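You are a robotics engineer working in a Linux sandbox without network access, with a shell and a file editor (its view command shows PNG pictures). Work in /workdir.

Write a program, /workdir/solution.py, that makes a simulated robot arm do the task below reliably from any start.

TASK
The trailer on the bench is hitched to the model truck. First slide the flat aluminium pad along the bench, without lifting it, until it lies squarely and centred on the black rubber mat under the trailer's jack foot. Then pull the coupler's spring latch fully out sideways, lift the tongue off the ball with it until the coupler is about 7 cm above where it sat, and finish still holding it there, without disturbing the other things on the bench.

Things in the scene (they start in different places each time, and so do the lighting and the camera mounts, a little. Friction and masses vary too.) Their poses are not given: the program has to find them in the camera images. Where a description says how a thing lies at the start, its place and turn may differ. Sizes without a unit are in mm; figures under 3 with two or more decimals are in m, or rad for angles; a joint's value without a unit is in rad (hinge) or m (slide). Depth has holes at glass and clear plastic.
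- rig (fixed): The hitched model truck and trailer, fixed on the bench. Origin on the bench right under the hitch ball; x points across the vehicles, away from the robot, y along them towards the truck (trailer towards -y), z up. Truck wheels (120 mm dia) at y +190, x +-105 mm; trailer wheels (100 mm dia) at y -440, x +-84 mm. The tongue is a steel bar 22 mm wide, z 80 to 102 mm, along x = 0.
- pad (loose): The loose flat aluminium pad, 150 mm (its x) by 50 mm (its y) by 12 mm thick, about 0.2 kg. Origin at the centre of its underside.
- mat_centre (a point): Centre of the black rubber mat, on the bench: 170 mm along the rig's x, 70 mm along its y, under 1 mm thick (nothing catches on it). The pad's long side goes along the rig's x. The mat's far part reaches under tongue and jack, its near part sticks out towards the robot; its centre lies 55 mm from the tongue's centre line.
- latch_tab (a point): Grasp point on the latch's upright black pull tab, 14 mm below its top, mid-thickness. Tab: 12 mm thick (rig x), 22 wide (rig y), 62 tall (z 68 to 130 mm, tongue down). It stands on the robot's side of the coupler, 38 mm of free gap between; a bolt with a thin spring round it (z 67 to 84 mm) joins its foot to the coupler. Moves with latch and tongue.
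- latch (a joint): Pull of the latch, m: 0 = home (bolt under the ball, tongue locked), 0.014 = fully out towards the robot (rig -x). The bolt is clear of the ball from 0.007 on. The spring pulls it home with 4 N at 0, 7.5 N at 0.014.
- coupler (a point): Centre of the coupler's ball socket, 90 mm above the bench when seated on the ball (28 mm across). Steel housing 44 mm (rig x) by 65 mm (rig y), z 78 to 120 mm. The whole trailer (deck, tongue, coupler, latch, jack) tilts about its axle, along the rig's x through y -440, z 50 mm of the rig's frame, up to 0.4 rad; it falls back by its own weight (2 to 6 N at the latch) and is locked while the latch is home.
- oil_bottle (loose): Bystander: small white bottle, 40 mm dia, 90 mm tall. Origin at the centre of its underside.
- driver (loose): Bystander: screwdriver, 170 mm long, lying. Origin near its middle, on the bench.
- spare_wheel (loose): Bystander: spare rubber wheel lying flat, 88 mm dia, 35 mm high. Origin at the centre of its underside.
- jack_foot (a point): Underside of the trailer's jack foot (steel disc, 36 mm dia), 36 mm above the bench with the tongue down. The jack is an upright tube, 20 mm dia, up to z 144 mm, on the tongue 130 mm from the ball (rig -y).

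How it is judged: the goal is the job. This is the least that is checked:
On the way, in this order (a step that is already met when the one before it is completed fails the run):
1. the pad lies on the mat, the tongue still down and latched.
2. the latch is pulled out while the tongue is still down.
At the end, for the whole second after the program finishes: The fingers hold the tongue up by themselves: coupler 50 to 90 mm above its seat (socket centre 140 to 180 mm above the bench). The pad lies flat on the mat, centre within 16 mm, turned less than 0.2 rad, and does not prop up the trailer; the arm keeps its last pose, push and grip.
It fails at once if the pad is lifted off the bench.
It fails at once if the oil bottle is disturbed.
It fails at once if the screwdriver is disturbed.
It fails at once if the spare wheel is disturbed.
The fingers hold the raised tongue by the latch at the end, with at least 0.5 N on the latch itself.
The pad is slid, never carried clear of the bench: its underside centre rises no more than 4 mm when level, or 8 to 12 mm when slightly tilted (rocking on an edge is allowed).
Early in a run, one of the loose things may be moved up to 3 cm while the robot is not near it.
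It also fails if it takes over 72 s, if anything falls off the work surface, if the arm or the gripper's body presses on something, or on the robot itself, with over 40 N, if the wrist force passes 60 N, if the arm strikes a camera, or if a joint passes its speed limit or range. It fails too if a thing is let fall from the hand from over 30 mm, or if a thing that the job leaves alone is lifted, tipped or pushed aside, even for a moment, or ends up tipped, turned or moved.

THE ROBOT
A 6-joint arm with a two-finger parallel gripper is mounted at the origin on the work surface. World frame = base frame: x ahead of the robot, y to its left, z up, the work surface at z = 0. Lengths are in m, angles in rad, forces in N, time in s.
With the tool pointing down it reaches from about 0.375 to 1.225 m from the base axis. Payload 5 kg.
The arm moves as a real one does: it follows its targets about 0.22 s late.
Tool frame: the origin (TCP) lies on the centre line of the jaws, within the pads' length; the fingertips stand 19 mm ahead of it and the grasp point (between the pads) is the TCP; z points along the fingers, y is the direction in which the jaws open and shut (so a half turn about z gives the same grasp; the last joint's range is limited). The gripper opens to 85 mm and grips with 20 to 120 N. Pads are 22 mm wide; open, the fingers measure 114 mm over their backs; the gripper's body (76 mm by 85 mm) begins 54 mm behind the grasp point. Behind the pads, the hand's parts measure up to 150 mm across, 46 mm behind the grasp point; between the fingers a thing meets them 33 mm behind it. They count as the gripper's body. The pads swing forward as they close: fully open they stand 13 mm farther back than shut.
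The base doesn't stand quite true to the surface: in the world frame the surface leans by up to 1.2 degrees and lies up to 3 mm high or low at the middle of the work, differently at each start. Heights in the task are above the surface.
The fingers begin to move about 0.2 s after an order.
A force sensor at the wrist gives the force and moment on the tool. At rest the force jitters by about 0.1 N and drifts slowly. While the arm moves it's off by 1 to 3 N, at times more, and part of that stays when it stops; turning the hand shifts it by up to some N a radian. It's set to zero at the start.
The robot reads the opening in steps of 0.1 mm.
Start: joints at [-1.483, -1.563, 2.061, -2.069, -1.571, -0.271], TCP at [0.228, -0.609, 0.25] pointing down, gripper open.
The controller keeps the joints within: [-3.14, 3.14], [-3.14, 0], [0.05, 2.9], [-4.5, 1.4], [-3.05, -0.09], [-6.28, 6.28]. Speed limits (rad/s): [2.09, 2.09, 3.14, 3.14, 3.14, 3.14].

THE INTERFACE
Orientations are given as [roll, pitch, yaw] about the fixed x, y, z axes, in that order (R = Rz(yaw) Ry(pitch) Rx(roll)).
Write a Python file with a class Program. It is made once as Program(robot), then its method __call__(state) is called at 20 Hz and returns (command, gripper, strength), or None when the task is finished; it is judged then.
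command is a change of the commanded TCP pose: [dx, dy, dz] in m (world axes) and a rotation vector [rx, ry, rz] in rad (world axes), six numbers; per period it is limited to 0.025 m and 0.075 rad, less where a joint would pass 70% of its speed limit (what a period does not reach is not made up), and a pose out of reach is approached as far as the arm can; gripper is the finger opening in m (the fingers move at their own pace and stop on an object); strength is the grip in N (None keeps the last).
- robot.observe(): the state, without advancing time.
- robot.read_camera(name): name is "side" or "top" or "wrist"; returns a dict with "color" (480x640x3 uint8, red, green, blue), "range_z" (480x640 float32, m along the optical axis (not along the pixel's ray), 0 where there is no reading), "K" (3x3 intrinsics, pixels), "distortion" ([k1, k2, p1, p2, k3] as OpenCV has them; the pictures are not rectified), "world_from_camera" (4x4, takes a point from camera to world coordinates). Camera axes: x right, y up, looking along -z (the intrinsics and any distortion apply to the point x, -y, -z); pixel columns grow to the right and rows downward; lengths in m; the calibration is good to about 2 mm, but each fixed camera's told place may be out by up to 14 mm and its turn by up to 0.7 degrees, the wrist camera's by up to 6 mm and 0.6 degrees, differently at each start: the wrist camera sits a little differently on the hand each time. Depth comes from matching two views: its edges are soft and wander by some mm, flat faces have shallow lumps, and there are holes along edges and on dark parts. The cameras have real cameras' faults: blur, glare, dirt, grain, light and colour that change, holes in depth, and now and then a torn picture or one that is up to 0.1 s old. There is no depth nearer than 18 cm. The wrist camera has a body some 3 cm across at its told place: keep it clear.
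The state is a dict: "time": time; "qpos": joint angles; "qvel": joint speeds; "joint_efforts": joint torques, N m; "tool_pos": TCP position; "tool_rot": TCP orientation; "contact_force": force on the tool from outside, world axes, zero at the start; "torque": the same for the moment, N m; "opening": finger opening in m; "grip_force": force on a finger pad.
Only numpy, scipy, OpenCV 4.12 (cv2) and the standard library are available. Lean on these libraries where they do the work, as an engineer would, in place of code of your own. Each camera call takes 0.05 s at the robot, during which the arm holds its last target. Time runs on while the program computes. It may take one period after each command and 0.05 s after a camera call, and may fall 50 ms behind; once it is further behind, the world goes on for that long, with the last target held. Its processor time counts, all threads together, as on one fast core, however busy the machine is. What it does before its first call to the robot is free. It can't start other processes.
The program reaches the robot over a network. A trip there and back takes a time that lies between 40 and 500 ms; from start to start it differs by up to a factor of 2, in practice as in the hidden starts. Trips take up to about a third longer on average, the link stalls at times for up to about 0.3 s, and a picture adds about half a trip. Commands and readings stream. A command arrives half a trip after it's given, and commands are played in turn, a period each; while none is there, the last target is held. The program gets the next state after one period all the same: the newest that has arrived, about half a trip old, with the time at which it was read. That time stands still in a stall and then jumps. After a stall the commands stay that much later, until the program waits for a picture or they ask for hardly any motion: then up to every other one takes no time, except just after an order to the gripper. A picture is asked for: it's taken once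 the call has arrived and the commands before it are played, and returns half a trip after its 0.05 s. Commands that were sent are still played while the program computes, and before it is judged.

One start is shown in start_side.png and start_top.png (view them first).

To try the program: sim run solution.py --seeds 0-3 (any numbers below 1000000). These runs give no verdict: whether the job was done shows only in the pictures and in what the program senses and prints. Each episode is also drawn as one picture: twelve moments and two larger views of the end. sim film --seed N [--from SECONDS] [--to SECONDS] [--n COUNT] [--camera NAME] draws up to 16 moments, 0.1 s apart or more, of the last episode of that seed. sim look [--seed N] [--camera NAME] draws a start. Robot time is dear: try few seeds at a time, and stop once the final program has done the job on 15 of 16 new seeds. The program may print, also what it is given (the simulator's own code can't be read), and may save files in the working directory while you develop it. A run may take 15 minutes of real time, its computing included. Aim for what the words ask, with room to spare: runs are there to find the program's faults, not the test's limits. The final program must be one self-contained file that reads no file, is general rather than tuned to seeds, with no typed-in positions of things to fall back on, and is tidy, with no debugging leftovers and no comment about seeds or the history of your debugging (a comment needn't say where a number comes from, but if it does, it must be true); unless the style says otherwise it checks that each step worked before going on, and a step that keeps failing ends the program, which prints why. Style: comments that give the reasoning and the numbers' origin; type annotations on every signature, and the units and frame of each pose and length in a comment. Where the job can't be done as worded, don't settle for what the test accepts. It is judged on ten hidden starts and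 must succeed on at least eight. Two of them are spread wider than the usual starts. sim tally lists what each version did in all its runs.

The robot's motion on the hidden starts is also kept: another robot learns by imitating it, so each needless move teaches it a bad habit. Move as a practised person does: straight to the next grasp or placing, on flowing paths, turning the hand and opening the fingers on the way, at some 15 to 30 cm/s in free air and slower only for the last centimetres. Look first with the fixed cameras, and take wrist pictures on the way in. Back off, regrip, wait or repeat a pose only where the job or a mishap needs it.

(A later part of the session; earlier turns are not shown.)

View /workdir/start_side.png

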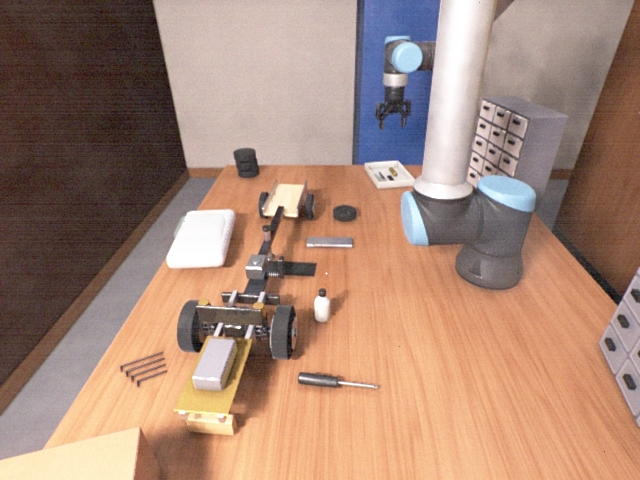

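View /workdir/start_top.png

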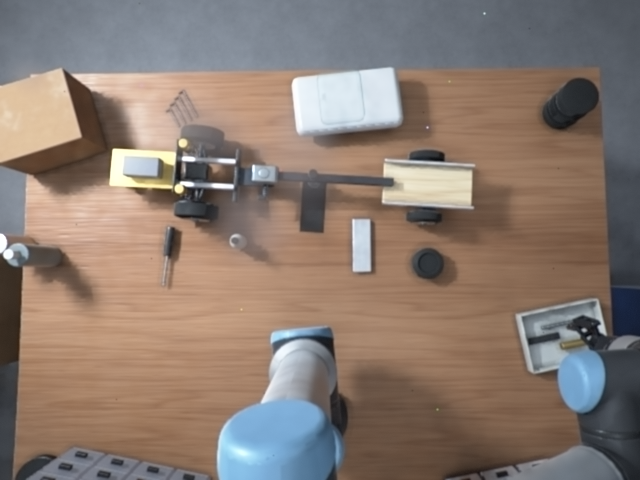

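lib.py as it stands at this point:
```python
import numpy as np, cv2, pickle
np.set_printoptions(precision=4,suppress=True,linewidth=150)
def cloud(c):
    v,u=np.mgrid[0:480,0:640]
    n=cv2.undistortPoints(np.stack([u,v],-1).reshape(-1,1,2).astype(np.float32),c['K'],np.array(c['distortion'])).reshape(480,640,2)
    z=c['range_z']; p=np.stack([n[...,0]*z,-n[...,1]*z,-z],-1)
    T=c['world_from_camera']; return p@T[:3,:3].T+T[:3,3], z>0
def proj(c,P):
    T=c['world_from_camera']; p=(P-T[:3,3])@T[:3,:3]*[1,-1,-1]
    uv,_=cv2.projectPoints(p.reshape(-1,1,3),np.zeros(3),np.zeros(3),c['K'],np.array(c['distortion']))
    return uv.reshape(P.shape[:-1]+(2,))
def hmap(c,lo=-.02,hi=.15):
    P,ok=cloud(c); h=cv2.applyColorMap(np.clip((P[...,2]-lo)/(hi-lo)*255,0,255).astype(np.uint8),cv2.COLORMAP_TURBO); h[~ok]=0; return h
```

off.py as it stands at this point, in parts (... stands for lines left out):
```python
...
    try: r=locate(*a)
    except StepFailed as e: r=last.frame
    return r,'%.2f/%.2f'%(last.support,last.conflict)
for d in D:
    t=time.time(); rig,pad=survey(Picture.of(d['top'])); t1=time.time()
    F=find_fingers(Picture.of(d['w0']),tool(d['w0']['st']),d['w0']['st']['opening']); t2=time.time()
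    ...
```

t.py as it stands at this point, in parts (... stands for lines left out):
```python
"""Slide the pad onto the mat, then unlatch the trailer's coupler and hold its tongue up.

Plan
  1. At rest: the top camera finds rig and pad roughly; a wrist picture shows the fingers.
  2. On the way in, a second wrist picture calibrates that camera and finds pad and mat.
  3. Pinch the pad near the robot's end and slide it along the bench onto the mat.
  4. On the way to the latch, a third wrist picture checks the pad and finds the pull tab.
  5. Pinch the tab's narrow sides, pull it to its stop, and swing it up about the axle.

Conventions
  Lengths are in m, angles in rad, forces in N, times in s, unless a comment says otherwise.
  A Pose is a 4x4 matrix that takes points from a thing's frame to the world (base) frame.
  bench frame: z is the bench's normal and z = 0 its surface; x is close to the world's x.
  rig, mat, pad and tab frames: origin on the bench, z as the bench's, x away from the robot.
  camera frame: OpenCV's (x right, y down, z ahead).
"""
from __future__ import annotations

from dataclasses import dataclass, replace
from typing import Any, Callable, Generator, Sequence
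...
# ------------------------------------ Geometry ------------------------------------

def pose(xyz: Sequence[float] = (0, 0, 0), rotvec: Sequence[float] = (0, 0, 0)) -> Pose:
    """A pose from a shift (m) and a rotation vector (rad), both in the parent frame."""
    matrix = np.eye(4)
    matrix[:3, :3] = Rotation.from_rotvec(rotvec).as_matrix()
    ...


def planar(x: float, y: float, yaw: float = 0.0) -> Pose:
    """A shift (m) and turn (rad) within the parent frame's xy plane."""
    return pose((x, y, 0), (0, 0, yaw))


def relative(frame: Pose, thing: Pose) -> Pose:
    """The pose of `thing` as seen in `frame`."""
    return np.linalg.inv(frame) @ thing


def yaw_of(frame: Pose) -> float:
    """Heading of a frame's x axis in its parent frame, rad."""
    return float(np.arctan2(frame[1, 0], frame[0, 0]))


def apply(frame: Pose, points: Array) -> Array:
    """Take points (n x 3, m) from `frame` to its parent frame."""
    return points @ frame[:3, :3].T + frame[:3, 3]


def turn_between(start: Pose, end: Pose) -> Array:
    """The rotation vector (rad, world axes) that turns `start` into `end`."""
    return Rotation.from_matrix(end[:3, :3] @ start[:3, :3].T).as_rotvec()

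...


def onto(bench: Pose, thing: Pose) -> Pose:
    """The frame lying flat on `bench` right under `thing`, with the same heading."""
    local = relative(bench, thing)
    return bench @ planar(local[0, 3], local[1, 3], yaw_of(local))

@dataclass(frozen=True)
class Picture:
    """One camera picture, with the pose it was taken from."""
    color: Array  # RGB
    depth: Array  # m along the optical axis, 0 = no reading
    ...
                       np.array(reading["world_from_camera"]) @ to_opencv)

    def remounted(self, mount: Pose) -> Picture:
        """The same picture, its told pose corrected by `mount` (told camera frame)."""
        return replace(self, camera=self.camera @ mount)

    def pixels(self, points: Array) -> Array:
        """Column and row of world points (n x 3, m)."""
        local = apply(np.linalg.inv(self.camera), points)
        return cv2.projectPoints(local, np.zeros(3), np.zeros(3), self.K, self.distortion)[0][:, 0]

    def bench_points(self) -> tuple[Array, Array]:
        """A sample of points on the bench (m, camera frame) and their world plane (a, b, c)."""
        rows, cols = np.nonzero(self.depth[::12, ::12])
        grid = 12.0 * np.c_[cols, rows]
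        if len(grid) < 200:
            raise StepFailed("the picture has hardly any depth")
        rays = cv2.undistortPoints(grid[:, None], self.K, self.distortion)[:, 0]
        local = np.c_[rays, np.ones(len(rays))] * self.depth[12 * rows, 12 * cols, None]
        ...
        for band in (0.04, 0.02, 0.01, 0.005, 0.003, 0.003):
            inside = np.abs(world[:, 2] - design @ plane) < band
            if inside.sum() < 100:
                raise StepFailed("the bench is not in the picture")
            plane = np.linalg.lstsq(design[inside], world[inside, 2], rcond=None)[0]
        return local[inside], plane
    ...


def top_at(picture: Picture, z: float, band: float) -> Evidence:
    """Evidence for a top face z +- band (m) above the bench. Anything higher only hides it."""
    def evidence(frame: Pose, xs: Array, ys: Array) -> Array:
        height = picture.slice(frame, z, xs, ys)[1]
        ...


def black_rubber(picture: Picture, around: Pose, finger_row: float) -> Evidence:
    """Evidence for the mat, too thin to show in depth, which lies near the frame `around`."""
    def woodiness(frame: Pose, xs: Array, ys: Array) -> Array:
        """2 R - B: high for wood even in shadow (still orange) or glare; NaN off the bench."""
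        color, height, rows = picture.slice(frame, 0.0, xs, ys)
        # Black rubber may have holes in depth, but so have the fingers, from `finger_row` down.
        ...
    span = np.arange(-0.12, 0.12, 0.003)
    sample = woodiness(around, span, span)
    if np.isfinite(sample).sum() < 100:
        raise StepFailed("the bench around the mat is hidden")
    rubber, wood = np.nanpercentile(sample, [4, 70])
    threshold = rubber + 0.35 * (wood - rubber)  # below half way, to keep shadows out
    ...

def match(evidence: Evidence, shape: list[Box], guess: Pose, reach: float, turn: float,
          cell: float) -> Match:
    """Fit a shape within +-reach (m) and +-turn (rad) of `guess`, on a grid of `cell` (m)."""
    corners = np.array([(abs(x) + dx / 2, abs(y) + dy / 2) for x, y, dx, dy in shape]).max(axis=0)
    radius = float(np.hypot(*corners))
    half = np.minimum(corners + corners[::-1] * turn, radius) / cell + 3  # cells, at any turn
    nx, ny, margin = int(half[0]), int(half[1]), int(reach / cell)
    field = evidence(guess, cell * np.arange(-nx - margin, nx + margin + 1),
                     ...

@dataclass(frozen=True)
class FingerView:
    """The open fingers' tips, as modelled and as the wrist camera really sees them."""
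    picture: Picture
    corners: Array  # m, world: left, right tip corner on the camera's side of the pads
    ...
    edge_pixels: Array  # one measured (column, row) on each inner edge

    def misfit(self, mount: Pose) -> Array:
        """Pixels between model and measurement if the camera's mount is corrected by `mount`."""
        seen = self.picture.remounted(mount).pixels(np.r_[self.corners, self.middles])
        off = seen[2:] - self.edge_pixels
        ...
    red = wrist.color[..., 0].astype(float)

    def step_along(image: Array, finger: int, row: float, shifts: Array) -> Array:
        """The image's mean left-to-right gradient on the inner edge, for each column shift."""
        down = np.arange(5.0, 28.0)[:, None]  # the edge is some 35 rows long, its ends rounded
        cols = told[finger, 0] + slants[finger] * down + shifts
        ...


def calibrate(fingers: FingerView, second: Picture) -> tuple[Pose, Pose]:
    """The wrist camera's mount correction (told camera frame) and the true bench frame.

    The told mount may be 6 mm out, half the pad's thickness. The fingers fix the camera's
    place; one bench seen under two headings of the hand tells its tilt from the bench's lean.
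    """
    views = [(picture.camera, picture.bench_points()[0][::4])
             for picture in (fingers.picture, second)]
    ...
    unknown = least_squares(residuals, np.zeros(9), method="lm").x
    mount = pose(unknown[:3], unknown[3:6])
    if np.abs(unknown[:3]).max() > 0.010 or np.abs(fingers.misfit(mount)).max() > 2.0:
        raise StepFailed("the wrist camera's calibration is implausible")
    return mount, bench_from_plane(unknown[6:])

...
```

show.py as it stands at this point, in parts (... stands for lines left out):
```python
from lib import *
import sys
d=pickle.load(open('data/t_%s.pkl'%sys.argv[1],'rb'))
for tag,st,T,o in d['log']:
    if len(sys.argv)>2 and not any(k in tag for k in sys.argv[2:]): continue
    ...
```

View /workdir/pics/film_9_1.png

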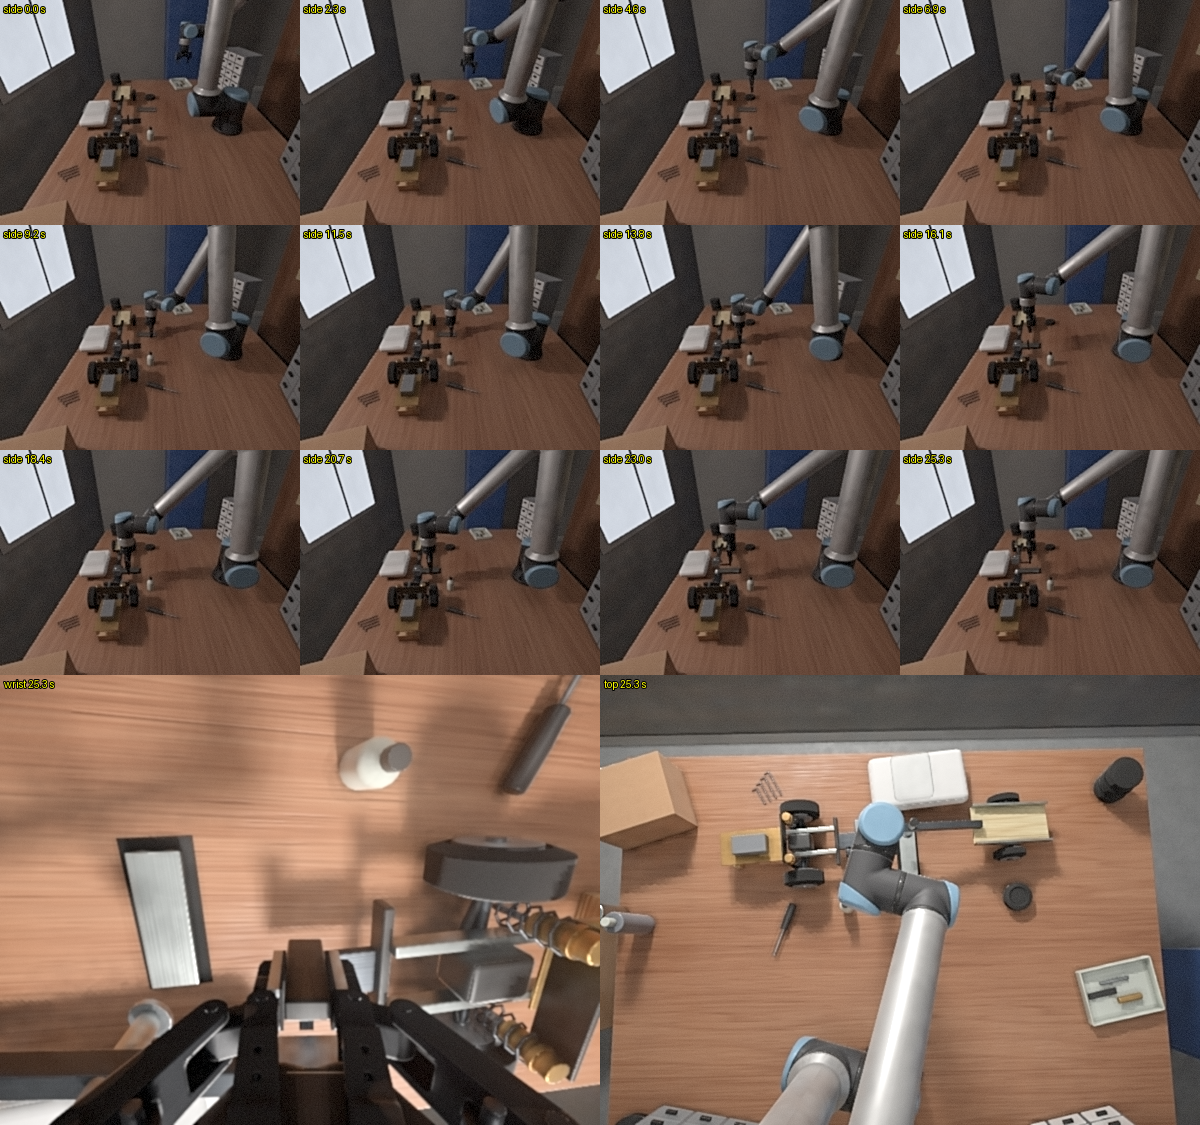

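```bash
cd /workdir; cat > off3.py <<'E'
exec(open('off.py').read().split('for d in D:')[0])
for d in D:
    l=[(np.hypot(*s['tool_pos'][:2]),s['tool_pos'][2],s['qpos']) for s,*_ in d['log']]
    print(max(l,key=lambda x:x[2][2]))
d=pickle.load(open('data/t_975173.pkl','rb')); P=[Picture.of(c) for _,c,_ in d['pics']]; st=d['pics'][1][2]
print(max([(np.hypot(*s['tool_pos'][:2]),s['tool_pos'][2],s['qpos']) for _,s,*_ in d['log']],key=lambda x:x[2][2]))
rig,pad=survey(P[0]);F=find_fingers(P[1],tool(st),st['opening']);mount,bench=calibrate(F,P[2])
g=onto(bench,rig)@planar(MAT_X,MAT_Y);p=P[2].remounted(mount);p3=P[3].remounted(mount)
for turn in (.02,0):
  mat,q=L('mat',black_rubber(p,g,F.corner_rows.min()-8),MAT_SHAPE,g,.04,turn,.001,.2);print(f(mat),q)
xs=np.arange(-220,220)*.0005;ys=np.arange(-120,120)*.0005;ims=[]
for pp,z,(a,b) in((p,0,(170,70)),(p3,0,(170,70)),(p3,.012,(150,50))):
    c=pp.slice(mat,z,xs,ys)[0][...,::-1].copy();cv2.rectangle(c,(220-a,120-b),(220+a,120+b),(0,255,0),1);ims.append(c)
cv2.imwrite('m.png',np.vstack([np.hstack(ims),np.hstack([P[2].color[...,::-1],P[3].color[...,::-1],np.zeros((480,40,3),np.uint8)])]))
E
python3 off3.py
```

View /workdir/m.png

```text
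(np.float64(0.411883010182455), np.float64(0.10003352484435218), array([-0.7535, -1.8176,  2.6047, -2.3579, -1.5708,  2.2581]))
(np.float64(0.43281338708365735), np.float64(0.09998613729245874), array([-0.7791, -1.7676,  2.5716, -2.3748, -1.5707,  2.6325]))
(np.float64(0.47359680505733415), np.float64(0.10001359366778935), array([-0.659 , -1.6804,  2.5052, -2.3956, -1.5708,  2.9526]))
(np.float64(0.5276045599576209), np.float64(0.10002155820473235), array([-0.7107, -1.5797,  2.414 , -2.4051, -1.5708,  2.4009]))
(np.float64(0.40909896769135273), np.float64(0.0999982601208063), array([-0.575 , -1.8245,  2.6091, -2.3554, -1.5708,  2.9366]))
(np.float64(0.4267518003674973), np.float64(0.10002719858956981), array([-0.8641, -1.7817,  2.5812, -2.3703, -1.5708,  2.6476]))
(np.float64(0.5403439839305597), np.float64(0.009254464986867397), array([-0.7293, -1.3725,  2.4417, -2.6303, -1.5832,  2.4119]))
(650.5 -67.3 0.045) 0.36/0.00
(650.5 -66.3 0.065) 0.37/0.00
```

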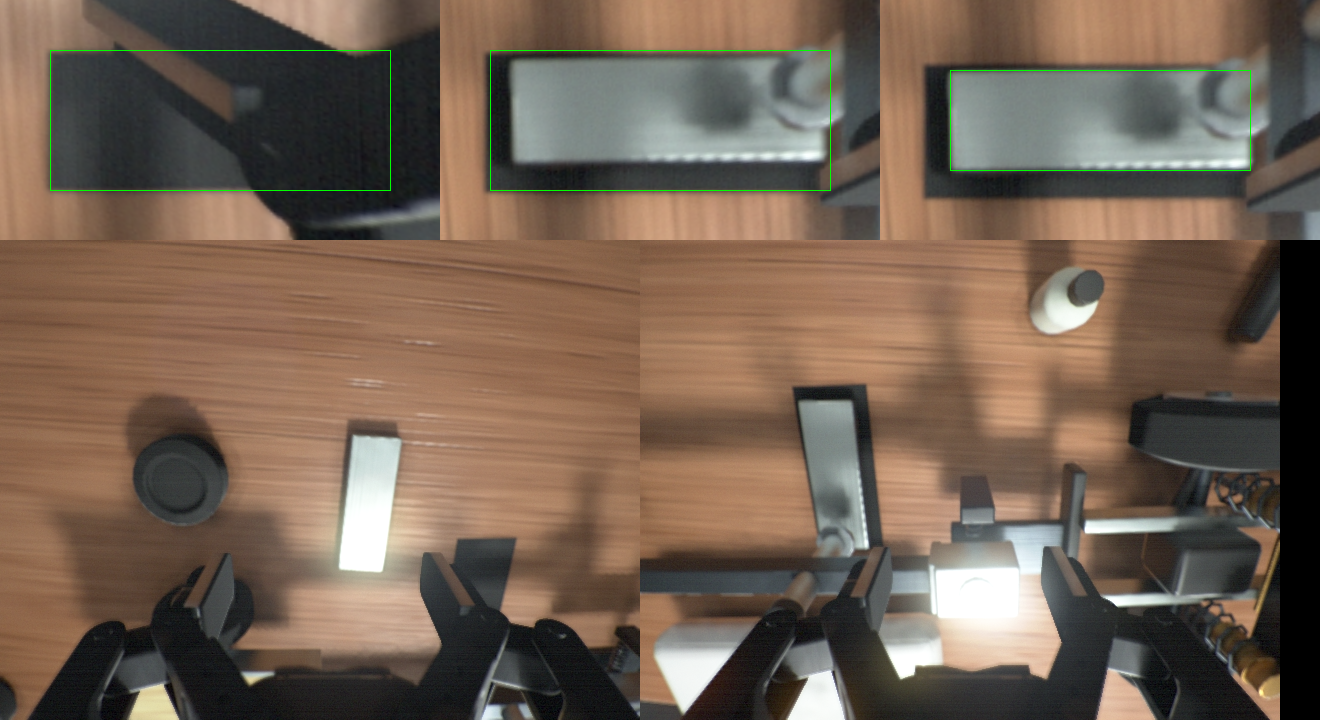

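```bash
cd /workdir; cat > solution.py <<'E'
"""Slide the pad onto the mat, then unlatch the trailer's coupler and hold its tongue up.

Plan
  1. At rest: the top camera finds rig and pad roughly; a wrist picture shows the fingers.
  2. On the way in, a second wrist picture calibrates that camera and finds pad and mat.
  3. Pinch the pad near the robot's end and slide it along the bench onto the mat.
  4. On the way to the latch, a wrist picture checks the pad and finds the pull tab.
  5. Pinch the tab's narrow sides, pull it to its stop, and swing it up about the axle.
The arm is stiff (some 60 N/mm against the bench) and answers late, so it can't feel its way:
every approach rests on vision, and force serves to check a step or to give it up.

Conventions
  Lengths are in m, angles in rad, forces in N and times in s, unless a comment says otherwise.
  A Pose is a 4x4 matrix that takes points from a thing's frame to the world (base) frame.
  Bench frame: z is the bench's normal and z = 0 its surface; x is close to the world's x.
  Rig, mat, pad and tab frames: origin on the bench, z as the bench's, x away from the robot.
  Camera frame: OpenCV's (x right, y down, z ahead).
"""
from __future__ import annotations

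from dataclasses import dataclass, replace
from typing import Any, Callable, Generator, Sequence, TypeVar

import cv2
import numpy as np
from scipy.interpolate import BPoly
from scipy.ndimage import gaussian_filter1d, map_coordinates
from scipy.optimize import least_squares
from scipy.spatial.transform import Rotation

Array = np.ndarray
Pose = np.ndarray
Box = tuple[float, float, float, float]  # centre x, y, then size x, y; m, in the thing's frame
Order = tuple[Array, float, float]  # pose change (m, rad; world axes), opening (m), grip (N)
Steps = Generator[Order, None, None]  # a stretch of the job: one order per period
Found = TypeVar("Found")

# ---- The things, from the task's description (m; rig frame unless noted) ----
PAD_WIDTH, PAD_TOP = 0.050, 0.012
PAD_SHAPE: list[Box] = [(0.0, 0.0, 0.150, PAD_WIDTH)]  # pad frame
MAT_X, MAT_Y = -0.055, -0.130  # under the jack, 55 mm off the tongue's centre line
MAT_SHAPE: list[Box] = [(0.0, 0.0, 0.170, 0.070)]  # mat frame
TAB_X = -0.066  # half the housing (22 mm) + the gap (38 mm) + half the tab (6 mm)
TAB_WIDTH, TAB_TOP, TAB_GRASP_Z = 0.022, 0.130, 0.116
TAB_SHAPE: list[Box] = [(0.0, 0.0, 0.012, TAB_WIDTH)]  # tab frame
LATCH_TRAVEL = 0.014
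SPRING_HOME, SPRING_OUT = 4.0, 7.5  # N
AXLE_Y, AXLE_Z = -0.440, 0.050
SOCKET_Z, LIFT = 0.090, 0.070
# What shows of the rig about 100 mm up: housing, tongue and the crowns of the four wheels.
# The tongue's free length and the crowns' sizes are estimated from the top picture.
RIG_SLICE_Z = 0.100
RIG_SHAPE: list[Box] = [
    (0.0, 0.0, 0.044, 0.065), (0.0, -0.175, 0.022, 0.285),
    (-0.105, 0.190, 0.040, 0.100), (0.105, 0.190, 0.040, 0.100),
    (-0.084, AXLE_Y, 0.028, 0.080), (0.084, AXLE_Y, 0.028, 0.080)]

# ---- The robot, from its description ----
PERIOD = 0.05
FULL_OPENING = 0.085
FINGER_HALF_WIDTH = 0.011  # m along the tool's x
OPEN_TIP_Z = 0.006  # m, tool frame: 19 mm ahead of the TCP when shut, 13 mm less fully open
NEAREST_REACH = 0.385  # m from the base axis: 10 mm outside the stated limit

# ---- How to move ----
FREE_SPEED = 0.28  # m/s in free air
SLIDE_SPEED = 0.14  # m/s with the pad on the bench
PULL_SPEED, LIFT_SPEED = 0.035, 0.09  # m/s, bound to the latch
CLOSE_SPEED, CLOSE_RANGE = 0.05, 0.015  # m/s over the last stretch (m) down to a grasp
ACCELERATION = 0.7  # m/s^2
TURN_SPEED = 1.2  # rad/s; the interface allows 1.5
FORCE_LIMIT = 30.0  # N of change in one move: half the wrist's limit, twice what the job needs
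TRIES = 3

# ---- Where to look and grasp (m) ----
# From here (rig x, bench z) the mat's near 60 mm show beyond the fingers. The stop lies
# LOOK_SHORT before the pad (rig y), so that the hand carries on the way it came.
LOOK_X, LOOK_Z, LOOK_SHORT = -0.200, 0.220, 0.060
GLANCE_Z = 0.060  # bench z of the last look at the pad, which is then just within depth's range
# At the pad's width the fingertips stand some 16 mm ahead of the TCP. That leaves them 3 mm
# over the bench, with 9 mm of the pad's side to hold.
PAD_GRASP_Z = 0.019
# Grasp point along the pad's x. The first keeps the hand's body 35 mm from the jack once the
# pad is on the mat; the others, down to 15 mm, are for a pad that lies near the robot's base.
PAD_GRASP_XS = (-0.035, -0.025, -0.015)
TAB_LOOK_Z = 0.195  # bench z of the TCP: the tab's top is then just beyond depth's 18 cm
PASSING_OPENING = 0.066  # 8 mm a side to leave the pad, 22 mm a side round the tab
PAD_GRIP, TAB_GRIP = 40.0, 60.0  # N; at a friction of 0.5, four times the load or more
PAD_TOLERANCE, PAD_TURN_TOLERANCE = 0.008, 0.1  # m, rad: half of what the task allows
PULL_GIVE = 0.0013  # arm and fingers yield about 1 mm under the pull on the latch


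class StepFailed(Exception):
    """A step did not work; the message says why."""


# ------------------------------------ Geometry ------------------------------------

def pose(xyz: Sequence[float] = (0, 0, 0), rotvec: Sequence[float] = (0, 0, 0)) -> Pose:
    """A pose from a shift (m) and a rotation vector (rad), both in the parent frame."""
    matrix = np.eye(4)
    matrix[:3, :3] = Rotation.from_rotvec(rotvec).as_matrix()
    matrix[:3, 3] = xyz
    return matrix


def planar(x: float, y: float, yaw: float = 0.0) -> Pose:
    """A shift (m) and turn (rad) within the parent frame's xy plane."""
    return pose((x, y, 0), (0, 0, yaw))


def relative(frame: Pose, thing: Pose) -> Pose:
    """The pose of `thing` as seen in `frame`."""
    return np.linalg.inv(frame) @ thing


def yaw_of(frame: Pose) -> float:
    """Heading of a frame's x axis in its parent frame, rad."""
    return float(np.arctan2(frame[1, 0], frame[0, 0]))


def apply(frame: Pose, points: Array) -> Array:
    """Take points (n x 3, m) from `frame` to its parent frame."""
    return points @ frame[:3, :3].T + frame[:3, 3]


def turn_between(start: Pose, end: Pose) -> Array:
    """The rotation vector (rad, world axes) that turns `start` into `end`."""
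    return Rotation.from_matrix(end[:3, :3] @ start[:3, :3].T).as_rotvec()


def bench_from_plane(plane: Array) -> Pose:
    """The bench frame of the world plane z = a x + b y + c (m); so small a slope is its angle."""
    return pose((0, 0, plane[2]), (plane[1], -plane[0], 0))


def onto(bench: Pose, thing: Pose) -> Pose:
    """The frame lying flat on `bench` right under `thing`, with the same heading."""
    local = relative(bench, thing)
    return bench @ planar(local[0, 3], local[1, 3], yaw_of(local))


def pad_is_at(wanted: Pose, pad: Pose) -> bool:
    """Whether the pad's frame agrees with `wanted`, in the plane of the bench."""
    error = relative(wanted, pad)
    return np.hypot(*error[:2, 3]) < PAD_TOLERANCE and abs(yaw_of(error)) < PAD_TURN_TOLERANCE


# ----------------------------------- Perception -----------------------------------

@dataclass(frozen=True)
class Picture:
    """One camera picture, with the pose it was taken from."""
    color: Array  # RGB
    depth: Array  # m along the optical axis, 0 = no reading
    K: Array  # pixels
    distortion: Array
    camera: Pose

    @staticmethod
    def of(reading: dict[str, Any]) -> Picture:
        """Wrap a reading of the robot's, turning its camera axes into OpenCV's."""
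        return Picture(reading["color"], reading["range_z"], np.array(reading["K"], float),
                       np.array(reading["distortion"], float),
                       np.array(reading["world_from_camera"]) @ np.diag([1.0, -1.0, -1.0, 1.0]))

    def remounted(self, mount: Pose) -> Picture:
        """The same picture, its told pose corrected by `mount` (told camera frame)."""
        return replace(self, camera=self.camera @ mount)

    def pixels(self, points: Array) -> Array:
        """Column and row of world points (n x 3, m)."""
        local = apply(np.linalg.inv(self.camera), points)
        return cv2.projectPoints(local, np.zeros(3), np.zeros(3), self.K, self.distortion)[0][:, 0]

    def bench_points(self) -> tuple[Array, Array]:
        """A sample of points on the bench (m, camera frame) and their world plane (a, b, c)."""
        stride = 12  # pixels; some thousand points are plenty for a plane
        rows, cols = stride * np.array(np.nonzero(self.depth[::stride, ::stride]))
        if len(rows) < 200:
            raise StepFailed("the picture has hardly any depth")
        grid = np.c_[cols, rows].astype(float)[:, None]
        rays = cv2.undistortPoints(grid, self.K, self.distortion)[:, 0]
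        local = np.c_[rays, np.ones(len(rays))] * self.depth[rows, cols, None]
        world = apply(self.camera, local)
        design = np.c_[world[:, :2], np.ones(len(world))]
        plane = np.zeros(3)
        # Bands in m: the first holds the lean and the camera's error, the last shuts out the pad.
        for band in (0.04, 0.02, 0.01, 0.005, 0.003, 0.003):
            inside = np.abs(world[:, 2] - design @ plane) < band
            if inside.sum() < 100:
                raise StepFailed("the bench is not in the picture")
            plane = np.linalg.lstsq(design[inside], world[inside, 2], rcond=None)[0]
        return local[inside], plane

    def bench(self) -> Pose:
        """The bench frame as this picture alone has it."""
        return bench_from_plane(self.bench_points()[1])

    def slice(self, frame: Pose, z: float, xs: Array, ys: Array) -> tuple[Array, Array, Array]:
        """Look through a square grid (xs, ys) at height z of `frame` (all m).

        Returns for each cell, indexed [y, x]: the colour, the height above the bench of the
        surface seen through it (m, NaN without depth), and its picture row (inf outside it).
        """
        cell = xs[1] - xs[0]
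        to_camera = relative(self.camera, frame)[:3] @ np.array(
            [[cell, 0, xs[0]], [0, cell, ys[0]], [0, 0, z], [0, 0, 1]])
        cols, rows = cv2.initUndistortRectifyMap(self.K, self.distortion, np.linalg.inv(to_camera),
                                                 np.eye(3), (len(xs), len(ys)), cv2.CV_32FC1)
        depth = cv2.remap(self.depth, cols, rows, cv2.INTER_NEAREST)
        cell_depth = (to_camera[2, 0] * np.arange(len(xs))
                      + to_camera[2, 1] * np.arange(len(ys))[:, None] + to_camera[2, 2])
        eye = relative(frame, self.camera)[2, 3]
        height = np.where(depth > 0, eye + (z - eye) * depth / cell_depth, np.nan)
        in_view = (rows >= 0) & (cols >= 0) & (cols <= self.depth.shape[1] - 1)
        return (cv2.remap(self.color, cols, rows, cv2.INTER_LINEAR), height,
                np.where(in_view, rows, np.inf))


# Evidence for a thing on a grid (frame, xs, ys; m): +1 it is here, -1 it is not, 0 can't tell.
Evidence = Callable[[Pose, Array, Array], Array]


def top_at(picture: Picture, z: float, band: float) -> Evidence:
    """Evidence for a top face z +- band (m) above the bench. Anything higher only hides it."""
    def evidence(frame: Pose, xs: Array, ys: Array) -> Array:
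        height = picture.slice(frame, z, xs, ys)[1]
        return (np.abs(height - z) <= band).astype(float) - (height < z - band)
    return evidence


def black_rubber(picture: Picture, around: Pose, finger_row: float) -> Evidence:
    """Evidence for the mat, too thin to show in depth, which lies near the frame `around`."""
    def woodiness(frame: Pose, xs: Array, ys: Array) -> Array:
        """2 R - B: high for wood even in shadow (still orange) or glare; NaN off the bench."""
        color, height, rows = picture.slice(frame, 0.0, xs, ys)
        # Black rubber may have holes in depth, but so have the fingers, from `finger_row` down.
        on_bench = (np.abs(height) < PAD_TOP / 3) | (np.isnan(height) & (rows < finger_row))
        return np.where(on_bench, 2.0 * color[..., 0] - color[..., 2], np.nan)

    span = np.arange(-0.12, 0.12, 0.003)  # m: mostly wood, and a tenth or more of it mat
    sample = woodiness(around, span, span)
    if np.isfinite(sample).sum() < 100:
        raise StepFailed("the bench around the mat is hidden")
    rubber, wood = np.nanpercentile(sample, [4, 70])
    threshold = rubber + 0.35 * (wood - rubber)  # below half way, to keep shadows out

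    def evidence(frame: Pose, xs: Array, ys: Array) -> Array:
        return np.nan_to_num(np.sign(threshold - woodiness(frame, xs, ys)))
    return evidence


def half_extent(shape: list[Box]) -> Array:
    """How far a shape reaches from its origin along its x and y, m."""
    return np.max([(abs(x) + dx / 2, abs(y) + dy / 2) for x, y, dx, dy in shape], axis=0)


def match(evidence: Evidence, shape: list[Box], guess: Pose, reach: float, turn: float,
          cell: float) -> tuple[Pose, Array]:
    """Fit a shape within +-reach (m) and +-turn (rad) of `guess`, on a grid of `cell` (m).

    Returns its frame and the evidence in the cells that it covers there.
    """
    extent = half_extent(shape)
    radius = float(np.hypot(*extent))
    half = np.minimum(extent + extent[::-1] * turn, radius) / cell + 3  # cells, at any turn
    nx, ny, margin = int(half[0]), int(half[1]), int(reach / cell)
    field = evidence(guess, cell * np.arange(-nx - margin, nx + margin + 1),
                     cell * np.arange(-ny - margin, ny + margin + 1)).astype(np.float32)
    gy, gx = (cell * np.mgrid[-ny:ny + 1, -nx:nx + 1]).astype(np.float32)
    steps = int(np.ceil(turn * radius / cell))  # one step moves the farthest corner one cell
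    best_score, best = -np.inf, None
    for yaw in np.linspace(-turn, turn, 2 * steps + 1).tolist():
        cos, sin = float(np.cos(yaw)), float(np.sin(yaw))
        along, across = cos * gx + sin * gy, cos * gy - sin * gx
        inside = np.max([np.minimum(dx / 2 - np.abs(along - x), dy / 2 - np.abs(across - y))
                         for x, y, dx, dy in shape], axis=0)
        # Soft edges centre the shape on a blob that blur has made a little larger or smaller.
        template = np.clip(0.5 + inside / (4 * cell), 0, 1).astype(np.float32)
        _, score, _, (col, row) = cv2.minMaxLoc(cv2.matchTemplate(field, template, cv2.TM_CCORR))
        if score > best_score:
            best_score, best = score, (col, row, yaw, inside > 0)
    col, row, yaw, mask = best
    return (guess @ planar((col - margin) * cell, (row - margin) * cell, yaw),
            field[row:row + mask.shape[0], col:col + mask.shape[1]][mask])


def locate(name: str, evidence: Evidence, shape: list[Box], guess: Pose, *, reach: float,
           turn: float, cell: float, least_seen: float) -> Pose:
    """Match coarsely, then to `cell` (m). The share `least_seen` of the shape must show."""
    coarse = 3 * cell
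    rough, _ = match(evidence, shape, guess, reach, turn, coarse)
    fine_turn = min(turn, 1.5 * coarse / float(np.hypot(*half_extent(shape))))
    frame, covered = match(evidence, shape, rough, 2 * coarse, fine_turn, cell)
    seen, missing = np.mean(covered > 0), np.mean(covered < 0)
    if seen < least_seen or missing > seen / 3:
        raise StepFailed(f"no clear view of the {name} ({seen:.0%} seen, {missing:.0%} missing)")
    return frame


def survey(top: Picture) -> tuple[Pose, Pose]:
    """The rig's and the pad's frames from the top camera, good to some 30 mm and 0.015 rad."""
    workspace = top.bench() @ planar(0.75, 0.0)  # +- 0.4 m covers the arm's reach straight ahead
    rig = locate("rig", top_at(top, RIG_SLICE_Z, 0.03), RIG_SHAPE, workspace,
                 reach=0.40, turn=0.6, cell=0.003, least_seen=0.5)
    pad = locate("pad", top_at(top, PAD_TOP, PAD_TOP / 2), PAD_SHAPE, rig @ planar(MAT_X, MAT_Y),
                 reach=0.35, turn=np.pi / 2, cell=0.002, least_seen=0.5)
    return rig, pad


def find_pad(wrist: Picture, guess: Pose, cell: float = 0.001) -> Pose:
    """The pad's frame, to `cell` (m). `guess` may be 30 mm out, and the pad moved 30 more."""
    return locate("pad", top_at(wrist, PAD_TOP, PAD_TOP / 3), PAD_SHAPE, guess,
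                  reach=0.07, turn=0.5, cell=cell, least_seen=0.4)


@dataclass(frozen=True)
class FingerView:
    """The open fingers' tips, as modelled and as the wrist camera really sees them."""
    picture: Picture
    corners: Array  # m, world: the left and right tip's inner corner on the camera's side
    middles: Array  # m, world: the middles of the tips' inner edges
    slants: Array  # columns per row along those edges in the picture
    seen: Array  # measured (column, row) of `corners`

    def misfit(self, mount: Pose) -> Array:
        """Pixels between model and measurement if the camera's mount is corrected by `mount`."""
        pixels = self.picture.remounted(mount).pixels(np.r_[self.corners, self.middles])
        along_edge = pixels[2:] - self.seen
        return np.r_[pixels[:2, 1] - self.seen[:, 1],
                     along_edge[:, 0] - self.slants * along_edge[:, 1]]


def find_fingers(wrist: Picture, tool: Pose, opening: float) -> FingerView:
    """Measure the fingertips, fully open (m), in a wrist picture taken at rest at `tool`."""
    corners, middles = (apply(tool, np.array([[x, side * opening / 2, OPEN_TIP_Z]
                                              for side in (-1, 1)]))
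                        for x in (FINGER_HALF_WIDTH, 0.0))
    told = wrist.pixels(corners)
    edge = wrist.pixels(middles) - told
    slants = edge[:, 0] / edge[:, 1]
    slack = 28  # pixels; 6 mm and 0.6 degrees, at the tips' 15 cm, make 17
    blind = (wrist.depth == 0).astype(float)
    red = wrist.color[..., 0].astype(float)

    def step_across(image: Array, finger: int, row: float, shifts: Array) -> Array:
        """The image's mean left-to-right gradient on the inner edge, for each column shift."""
        down = np.arange(5.0, 28.0)[:, None]  # the edge is some 35 rows long, its ends rounded
        cols = told[finger, 0] + slants[finger] * down + shifts
        profile = map_coordinates(image, [np.broadcast_to(row + down, cols.shape), cols], order=1)
        return gaussian_filter1d(profile.mean(axis=0), 1 / (shifts[1] - shifts[0]), order=1)

    # The fingers are too near for depth, and each casts a stereo shadow to its left, whose
    # upper border gives the tip's row in any light. The hole reaches one pixel beyond the tip.
    rows = []
    for col, row in np.round(told).astype(int):
        band = blind[row - slack:row + slack, col - 50:col - 20].mean(axis=1)
        first_blind = row - slack + int(np.argmax(np.cumsum(0.5 - band))) + 1
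        rows.append(first_blind + 0.5)
    # That hole also ends at the left finger's inner edge; colour then gives both edges finely.
    wide = np.arange(-slack, slack, 0.5)
    near = wide[np.argmin(step_across(blind, 0, rows[0], wide))] + np.arange(-11, 11, 0.1)
    cols = [told[finger, 0] + near[np.argmax(sign * step_across(red, finger, rows[finger], near))]
            for finger, sign in ((0, 1), (1, -1))]  # the bench between them is the brighter side
    # The mount can shift the tips in the picture, but hardly turn or scale the line between them.
    seen = np.c_[cols, rows]
    if np.any(np.abs(np.diff(seen - told, axis=0)) > (11, 4)):
        raise StepFailed("the fingertips are not clear in the wrist picture")
    return FingerView(wrist, corners, middles, slants, seen)


def calibrate(fingers: FingerView, second: Picture) -> tuple[Pose, Pose]:
    """The wrist camera's mount correction (told camera frame) and the true bench frame.

    The told mount may be 6 mm out, half the pad's thickness. The fingers fix the camera's
    place; one bench seen under two headings of the hand tells its tilt from the bench's lean.
    """
    views = [(picture.camera, picture.bench_points()[0][::4])
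             for picture in (fingers.picture, second)]

    def residuals(unknown: Array) -> Array:
        """Fingers (pixels), bench heights (m) and mount (m, rad), each over its expected error."""
        mount, plane = pose(unknown[:3], unknown[3:6]), unknown[6:]
        world = np.concatenate([apply(camera @ mount, points) for camera, points in views])
        heights = world[:, 2] - world[:, :2] @ plane[:2] - plane[2]
        return np.r_[fingers.misfit(mount) / 0.5, heights / 0.002,
                     unknown[:3] / 0.004, unknown[3:6] / 0.006]

    unknown = least_squares(residuals, np.zeros(9), method="lm").x
    mount = pose(unknown[:3], unknown[3:6])
    if np.abs(unknown[:3]).max() > 0.012 or np.abs(fingers.misfit(mount)).max() > 2.0:
        raise StepFailed("the wrist camera's calibration is implausible")  # twice the stated 6 mm
    return mount, bench_from_plane(unknown[6:])


# -------------------------------------- Paths --------------------------------------

def hand_over(frame: Pose, x: float, y: float, z: float) -> Pose:
    """The tool pose at (x, y, z) of `frame` (m), pointing down, jaws along the frame's y.

    Of the two such poses this one has the wrist camera on the robot's side; on the other side
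    it would meet the jack. It suits the pad and the tab alike, so the hand turns only once.
    """
    return frame @ pose((x, y, z), (0, np.pi, 0))


def travel_shares(length: float, speed: float, gentle: bool = False) -> list[float]:
    """The share of a way (m) done after each period, from rest to rest at up to `speed` (m/s).

    A gentle move brakes half as hard, down to CLOSE_SPEED for its last CLOSE_RANGE.
    """
    gain = ACCELERATION * PERIOD  # m/s in one period
    done, velocity, shares = 0.0, 0.0, []
    while done < length - 1e-9:
        left = length - done
        can_stop = max(np.sqrt(2 * ACCELERATION * left + gain ** 2 / 4) - gain / 2, gain / 2)
        velocity = min(speed, velocity + gain, can_stop)
        if gentle:
            velocity = min(velocity,
                           np.sqrt(CLOSE_SPEED ** 2 + ACCELERATION * max(left - CLOSE_RANGE, 0)))
        done = min(done + velocity * PERIOD, length)
        shares.append(done / length)
    return shares


def curve(start: Pose, end: Pose, speed: float, via: Sequence[Array] = (),
          gentle: bool = False) -> list[Pose]:
    """Tool poses, one a period, along a Bezier curve drawn towards the points `via` (m, world).

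    The hand turns evenly on the way; on a gentle move it has done so half way along.
    """
    controls = np.array([start[:3, 3], *via, end[:3, 3]])
    points = BPoly(controls[:, None], [0, 1])(np.linspace(0, 1, 200))
    arc = np.r_[0, np.cumsum(np.linalg.norm(np.diff(points, axis=0), axis=1))]
    turn = turn_between(start, end)
    turning_share = 0.5 if gentle else 1.0
    # Where turning takes longer than travelling, time the move as if the way were longer.
    length = max(arc[-1], np.linalg.norm(turn) / TURN_SPEED * speed / turning_share)
    poses = []
    for share in travel_shares(length, speed, gentle):
        step = pose(rotvec=turn * min(share / turning_share, 1.0)) @ start
        step[:3, 3] = [np.interp(share * arc[-1], arc, axis) for axis in points.T]
        poses.append(step)
    return poses


def descent(start: Pose, grasp: Pose) -> list[Pose]:
    """A swoop that does its sideways travel early and comes straight down on `grasp`."""
    drop = relative(grasp, start)[2, 3] * grasp[:3, 2]  # m, world: from grasp to start's level
    return curve(start, grasp, FREE_SPEED,
                 [grasp[:3, 3] + 0.75 * drop, grasp[:3, 3] + 0.5 * drop], gentle=True)


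def ascent(start: Pose, end: Pose) -> list[Pose]:
    """Straight up out of a grasp, bending over towards `end` only near its height."""
    rise = relative(start, end)[2, 3] * start[:3, 2]  # m, world: from start to end's level
    return curve(start, end, FREE_SPEED, [start[:3, 3] + rise])


def lift_angle() -> float:
    """The trailer's tilt (rad) that raises the socket by LIFT."""
    arm, above = -AXLE_Y, SOCKET_Z - AXLE_Z  # m: the socket from the axle, rig y and z
    return float(np.arcsin((above + LIFT) / np.hypot(arm, above)) - np.arctan2(above, arm))


# ------------------------------------- The job -------------------------------------

class Program:
    """Runs the job as a generator that gives one order per control period."""

    # Known as the job goes on. All are world poses but `mount` (told wrist camera frame).
    state: dict[str, Any]
    target: Pose  # the commanded TCP pose
    mount: Pose
    rig: Pose
    mat: Pose
    pad: Pose
    tab: Pose
    unloaded: Array  # N, world axes: the wrist's reading just before the fingers last closed

    def __init__(self, robot: Any) -> None:
        cv2.setNumThreads(1)  # the time of all threads counts
        self.robot = robot
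        self.opening, self.grip = FULL_OPENING, PAD_GRIP  # m, N: the standing gripper order
        self.steps = self.job()

    def __call__(self, state: dict[str, Any]) -> Order | None:
        self.state = state
        try:
            return next(self.steps, None)
        except StepFailed as why:
            print(f"Stopped: {why}.")
            return None

    def job(self) -> Steps:
        self.target = self.tool()
        yield from self.approach()
        yield from self.persist("placing the pad", self.place_pad, self.back_off_pad)
        yield from self.persist("pulling the latch", self.pull_latch, self.back_off_tab)
        yield from self.lift_tongue()
        print("Done: the pad is on the mat and the tongue is held up by its latch.")

    def persist(self, name: str, step: Callable[[], Steps], recover: Callable[[], Steps]) -> Steps:
        """Do a step; after a mishap recover and do it again, TRIES times in all."""
        for tries_left in reversed(range(TRIES)):
            try:
                yield from step()
                return
            except StepFailed as why:
                if not tries_left:
                    raise StepFailed(f"{name} keeps failing: {why}") from why
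                print(f"Retrying {name}: {why}.")
            yield from recover()

    # ---- Looking ----

    def approach(self) -> Steps:
        """Look from the start, fly towards the pad, and there measure bench, pad and mat."""
        def read_fingers(picture: Picture) -> FingerView:
            return find_fingers(picture, self.tool(), self.state["opening"])

        def read_bench(picture: Picture) -> tuple[Pose, Pose, Pose]:
            mount, bench = calibrate(fingers, picture)
            picture = picture.remounted(mount)
            guess = onto(bench, rig) @ planar(MAT_X, MAT_Y)
            rubber = black_rubber(picture, guess, fingers.seen[:, 1].min() - 8)  # 8 rows for blur
            # The heading stays the top camera's: the whole rig is a longer ruler than the mat.
            mat = locate("mat", rubber, MAT_SHAPE, guess,
                         reach=0.045, turn=0.0, cell=0.001, least_seen=0.15)
            return mount, find_pad(picture, onto(bench, pad)), mat

        rig, pad = self.look("top", survey)
        fingers = self.look("wrist", read_fingers)
        viewpoint = hand_over(rig, LOOK_X, relative(rig, pad)[1, 3] - LOOK_SHORT, LOOK_Z)
        yield from self.follow(curve(self.target, viewpoint, FREE_SPEED))
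        yield from self.settle()
        self.mount, self.pad, self.mat = self.look("wrist", read_bench)
        self.rig = self.mat @ planar(-MAT_X, -MAT_Y)

    def look(self, camera: str, read: Callable[[Picture], Found]) -> Found:
        """Read something off a picture. One may be torn or stale, so take up to TRIES."""
        for _ in range(TRIES - 1):
            try:
                return read(Picture.of(self.robot.read_camera(camera)))
            except StepFailed as why:
                print(f"Taking another {camera} picture: {why}.")
        return read(Picture.of(self.robot.read_camera(camera)))

    def read_pad(self, picture: Picture) -> Pose:
        return find_pad(picture.remounted(self.mount), self.pad)

    def read_tab(self, picture: Picture) -> Pose:
        # The band (m) is thin because the tab's front face shows too, and would draw the fit.
        return locate("latch tab", top_at(picture.remounted(self.mount), TAB_TOP, 0.003),
                      TAB_SHAPE, self.rig @ planar(TAB_X, 0.0),
                      reach=0.015, turn=0.0, cell=0.0005, least_seen=0.4)

    def read_pad_and_tab(self, picture: Picture) -> tuple[Pose, Pose]:
        return self.read_pad(picture), self.read_tab(picture)

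    def pad_still_there(self) -> bool:
        """A glance while the hand comes down: loose things may be moved early in a run."""
        picture = Picture.of(self.robot.read_camera("wrist")).remounted(self.mount)
        try:
            # The picture may be 0.1 s older than its pose, so heights go by its own bench.
            expected = onto(picture.bench(), self.pad)
            return pad_is_at(expected, find_pad(picture, expected, cell=0.002))
        except StepFailed:
            return False

    # ---- The pad ----

    def pad_grasp_x(self) -> float:
        """Where along the pad to hold it (m, pad frame)."""
        return next((x for x in PAD_GRASP_XS
                     if np.hypot(*(self.pad @ planar(x, 0.0))[:2, 3]) > NEAREST_REACH),
                    PAD_GRASP_XS[-1])

    def place_pad(self) -> Steps:
        """Slide the pad onto the mat; end over the latch, with the pad checked from there."""
        path = descent(self.target, hand_over(self.pad, self.pad_grasp_x(), 0.0, PAD_GRASP_Z))
        high = sum(relative(self.pad, step)[2, 3] > GLANCE_Z for step in path) + 1
        yield from self.follow(path[:high])
        rest = path[high:]
        if not self.pad_still_there():
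            print("The pad is not where it was: looking again.")
            # 30 mm higher all of it is within depth's range, wherever it has gone.
            yield from self.follow(curve(self.target, self.target @ pose((0, 0, -0.03)), FREE_SPEED))
            yield from self.settle()
            self.pad = self.look("wrist", self.read_pad)
            rest = descent(self.target, hand_over(self.pad, self.pad_grasp_x(), 0.0, PAD_GRASP_Z))
        yield from self.follow(rest)
        yield from self.pinch("pad", PAD_WIDTH, PAD_GRIP)

        # Closing squares and centres the pad, and leaves some 5 N pressing it on the bench.
        # Both ends of the slide lie in the bench's measured plane, so that it stays down.
        in_hand = relative(self.pad, self.target)
        try:
            yield from self.follow(curve(self.target, self.mat @ in_hand, SLIDE_SPEED))
        finally:
            self.pad = self.target @ np.linalg.inv(in_hand)
        yield from self.settle()
        self.check_grip("pad", PAD_WIDTH)
        yield from self.release(PASSING_OPENING)

        yield from self.go_over_tab()
        self.pad, self.tab = self.look("wrist", self.read_pad_and_tab)
        if not pad_is_at(self.mat, self.pad):
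            raise StepFailed("the pad does not lie squarely on the middle of the mat")

    def back_off_pad(self) -> Steps:
        """Let go, rise if the hand is low, and find the pad afresh."""
        yield from self.release(FULL_OPENING)
        rise = 2 * GLANCE_Z - relative(self.pad, self.target)[2, 3]  # m, bench z
        if rise > 0:
            yield from self.follow(curve(self.target, self.target @ pose((0, 0, -rise)), FREE_SPEED))
            yield from self.settle()
            self.pad = self.look("wrist", self.read_pad)

    # ---- The latch ----

    def go_over_tab(self) -> Steps:
        yield from self.follow(ascent(self.target, hand_over(self.rig, TAB_X, 0.0, TAB_LOOK_Z)))
        yield from self.settle()

    def pull_on_latch(self) -> float:
        """How hard the latch draws the hand towards the coupler, N along the rig's x."""
        return float((self.force() - self.unloaded) @ self.rig[:3, 0])

    def pull_latch(self) -> Steps:
        """Pinch the tab and draw the latch out to its stop.

        Held by its narrow sides the latch stays home as the fingers close, so the way to the
        stop is known; and no finger has to enter the gap by the housing.
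        """
        yield from self.follow(descent(self.target, hand_over(self.tab, 0.0, 0.0, TAB_GRASP_Z)))
        yield from self.pinch("latch tab", TAB_WIDTH, TAB_GRIP)
        for extra in np.arange(0.0, 0.003, 0.0005):  # m; 0.5 mm more adds some 3 N at the stop
            out = hand_over(self.tab, -(LATCH_TRAVEL + PULL_GIVE + extra), 0.0, TAB_GRASP_Z)
            yield from self.follow(curve(self.target, out, PULL_SPEED))
            # Only the stop can draw harder than the spring; 1 N allows for the sensor.
            for _ in range(round(0.8 / PERIOD)):  # the arm's lag and a slow trip
                yield self.order(self.target)
                if self.pull_on_latch() > SPRING_OUT + 1.0 and self.still_to_go() < 0.0015:
                    self.check_grip("latch tab", TAB_WIDTH)
                    return
        raise StepFailed("the latch does not reach its stop")

    def back_off_tab(self) -> Steps:
        """Ease the latch home if it is held, let go, and find the tab afresh."""
        if self.opening == 0.0:
            home = hand_over(self.tab, 0.0, 0.0, TAB_GRASP_Z)
            yield from self.follow(curve(self.target, home, PULL_SPEED), guarded=False)
            yield from self.settle()
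        yield from self.release(PASSING_OPENING)
        yield from self.go_over_tab()
        self.tab = self.look("wrist", self.read_tab)

    def lift_tongue(self) -> Steps:
        """Swing hand and tab as one about the trailer's axle, the latch held out all the way."""
        axle = self.tab @ pose((0.0, AXLE_Y, AXLE_Z))  # its x is the hinge line
        held, angle = relative(axle, self.target), lift_angle()
        yield from self.follow([axle @ pose(rotvec=(share * angle, 0, 0)) @ held
                                for share in travel_shares(LIFT, LIFT_SPEED)])
        yield from self.settle()
        # A slip would have tripped the force limit; tab and spring prove the tongue came along.
        self.check_grip("latch tab", TAB_WIDTH)
        if self.pull_on_latch() < SPRING_HOME / 2:
            raise StepFailed("the latch's spring is no longer felt after the lift")

    # ---- Arm and gripper ----

    def tool(self) -> Pose:
        """The measured TCP pose."""
        turn = Rotation.from_euler("xyz", self.state["tool_rot"]).as_rotvec()
        return pose(self.state["tool_pos"], turn)

    def force(self) -> Array:
        """The wrist's reading, N in world axes. Its zero wanders, so only changes are used."""
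        return np.array(self.state["contact_force"], float)

    def still_to_go(self) -> float:
        """How far the TCP is from its target, m."""
        return float(np.linalg.norm(self.state["tool_pos"] - self.target[:3, 3]))

    def order(self, target: Pose) -> Order:
        """This period's order: move the commanded pose on to `target`."""
        change = np.r_[target[:3, 3] - self.target[:3, 3], turn_between(self.target, target)]
        self.target = target
        return change, self.opening, self.grip

    def follow(self, path: list[Pose], guarded: bool = True) -> Steps:
        """Play a path. If the hand meets something, take the target back to where it is."""
        before = self.force()
        for step in path:
            if guarded and np.linalg.norm(self.force() - before) > FORCE_LIMIT:
                # The target runs up to 0.1 m ahead; these steps stay within a period's limits.
                start, stop = self.target, self.tool()
                turn = turn_between(start, stop)
                count = int(max(self.still_to_go() / 0.02, np.linalg.norm(turn) / 0.06)) + 1
                for share in np.arange(1, count + 1) / count:
                    back = pose(rotvec=share * turn) @ start
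                    back[:3, 3] += share * (stop[:3, 3] - start[:3, 3])
                    yield self.order(back)
                raise StepFailed("the hand met an unexpected force")
            yield self.order(step)

    def wait_for(self, condition: Callable[[], bool], complaint: str) -> Steps:
        """Hold the target until the condition is met; 3 s is ample even on a stalling link."""
        for _ in range(round(3.0 / PERIOD)):
            if condition():
                return
            yield self.order(self.target)
        raise StepFailed(complaint)

    def settle(self) -> Steps:
        """Let the arm catch up. From 3 mm it is at rest before a picture or the fingers follow."""
        def arrived() -> bool:
            return self.still_to_go() < 0.003
        yield from self.wait_for(arrived, "the arm does not reach its target")

    def pinch(self, name: str, width: float, grip: float) -> Steps:
        """On arrival, close with `grip` (N) on a thing `width` (m) across."""
        def closed() -> bool:
            if self.state["opening"] > width + 0.004:  # not touching yet
                self.unloaded = self.force()
            return self.state["grip_force"] > 0.7 * grip or self.state["opening"] < width / 2

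        yield from self.settle()
        self.unloaded = self.force()
        self.opening, self.grip = 0.0, grip
        yield from self.wait_for(closed, f"the fingers do not close on the {name}")
        yield self.order(self.target)  # one period more, for a thing that is still being squared
        self.check_grip(name, width)

    def check_grip(self, name: str, width: float) -> None:
        """The opening must be the thing's width (m); it reads about 1 mm less under load."""
        opening = self.state["opening"]
        if abs(opening - width) > 0.003 or self.state["grip_force"] < self.grip / 2:
            raise StepFailed(f"the {name} is not held (opening {1000 * opening:.0f} mm)")

    def release(self, opening: float) -> Steps:
        """Open to `opening` (m). The last 10 mm take less time than the arm needs to start."""
        def clear() -> bool:
            return self.state["opening"] > opening - 0.010
        self.opening = opening
        yield from self.wait_for(clear, "the fingers do not open")
E
cat > sum.py <<'E'
from lib import *
import sys,re
from solution import *
for seed,i in re.findall(r'seed (\d+): .*?id (\d+)',open(sys.argv[1]).read(),re.S):
    d=pickle.load(open('data/t_%s.pkl'%i,'rb')); v=d['vars']; L=d['log']
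    if 'tab' not in v: print(seed,'incomplete'); continue
    R=v['rig'][:3,:3]; e=relative(v['mat'],v['pad']); t=relative(v['rig'],v['tab'])
    F=np.array([s['contact_force'] for _,s,_,_ in L]); o=np.array([s['opening'] for _,s,_,_ in L]); g=np.array([s['grip_force'] for _,s,_,_ in L])
    out=''
    for nm,m in (('pad',(g>20)&(o>.04)),('tab',(g>30)&(o<.03))):
        k=np.nonzero(m)[0]; f=(F[k]-F[k[0]-3])@R
        if nm=='pad': out+=' slideFz %.1f..%.1f lat %.1f'%(f[2:,2].min(),f[2:,2].max(),np.hypot(f[2:,0],f[2:,1]).max())
        else:
            j=[n for n,kk in enumerate(k) if 'lift' in L[kk][0]][0]
            out+=' | pinch %s pulled %s end %s'%tuple(str(x.round(0)) for x in(f[2],f[j],f[-1]))
    print(seed,'T %.1f'%L[-1][1]['time'],'pad %.1f %.1f %.3f'%(e[0,3]*1e3,e[1,3]*1e3,yaw_of(e)),'tab %.1f %.1f'%(t[0,3]*1e3,t[1,3]*1e3),'pics',len(d['pics']),out,'rise %.1f'%(1e3*(L[-1][1]['tool_pos']-v['rig'][:3,3])@R[:,2]-116))
E
cat > go.sh <<'E'
cat solution.py dev.py > t.py; sim run t.py --seeds $1 > out.txt; grep -v 'drawn,\|^  printed\|^    id\|Done:' out.txt; grep drawn, out.txt | tail -1; python3 sum.py out.txt
E
bash go.sh 0-3
```

```text
seed 0: ran (14.72 s, 0.09 s of it while the program computed)
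  peaks (forces smoothed over 0.04 s; joint_speed as a share of its limit): {'wrist_N': 15.61, 'joint_speed': 0.54}
seed 1: ran (14.37 s, 0.11 s of it while the program computed)
  peaks (forces smoothed over 0.04 s; joint_speed as a share of its limit): {'wrist_N': 17.0, 'joint_speed': 0.52}
seed 2: ran (14.79 s, 0.12 s of it while the program computed)
  peaks (forces smoothed over 0.04 s; joint_speed as a share of its limit): {'wrist_N': 15.4, 'joint_speed': 0.54}
seed 3: ran (14.87 s, 0.12 s of it while the program computed)
  peaks (forces smoothed over 0.04 s; joint_speed as a share of its limit): {'wrist_N': 15.0, 'joint_speed': 0.54}
4 run
seed 3 drawn, picture: /workdir/pics/film_13_3.png
0 T 13.3 pad 0.0 0.0 0.000 tab -72.5 0.0 pics 5  slideFz 1.5..10.0 lat 4.0 | pinch [-3.  6.  7.] pulled [ 9.  4. -3.] end [13.  7. -3.] rise 67.9
1 T 13.0 pad -1.0 1.0 -0.000 tab -71.0 -0.0 pics 5  slideFz 3.0..6.3 lat 3.5 | pinch [-4.  7.  8.] pulled [10.  7. -4.] end [13.  8. -3.] rise 67.6
2 T 13.4 pad -1.0 1.0 0.024 tab -71.0 -1.0 pics 5  slideFz 2.2..11.3 lat 3.9 | pinch [-4.  7.  7.] pulled [ 9.  8. -4.] end [12.  9. -3.] rise 68.1
3 T 13.4 pad -1.0 1.0 0.013 tab -71.5 0.5 pics 5  slideFz 3.4..10.7 lat 3.6 | pinch [-4.  7.  8.] pulled [ 9.  8. -3.] end [11.  9. -1.] rise 67.8
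```

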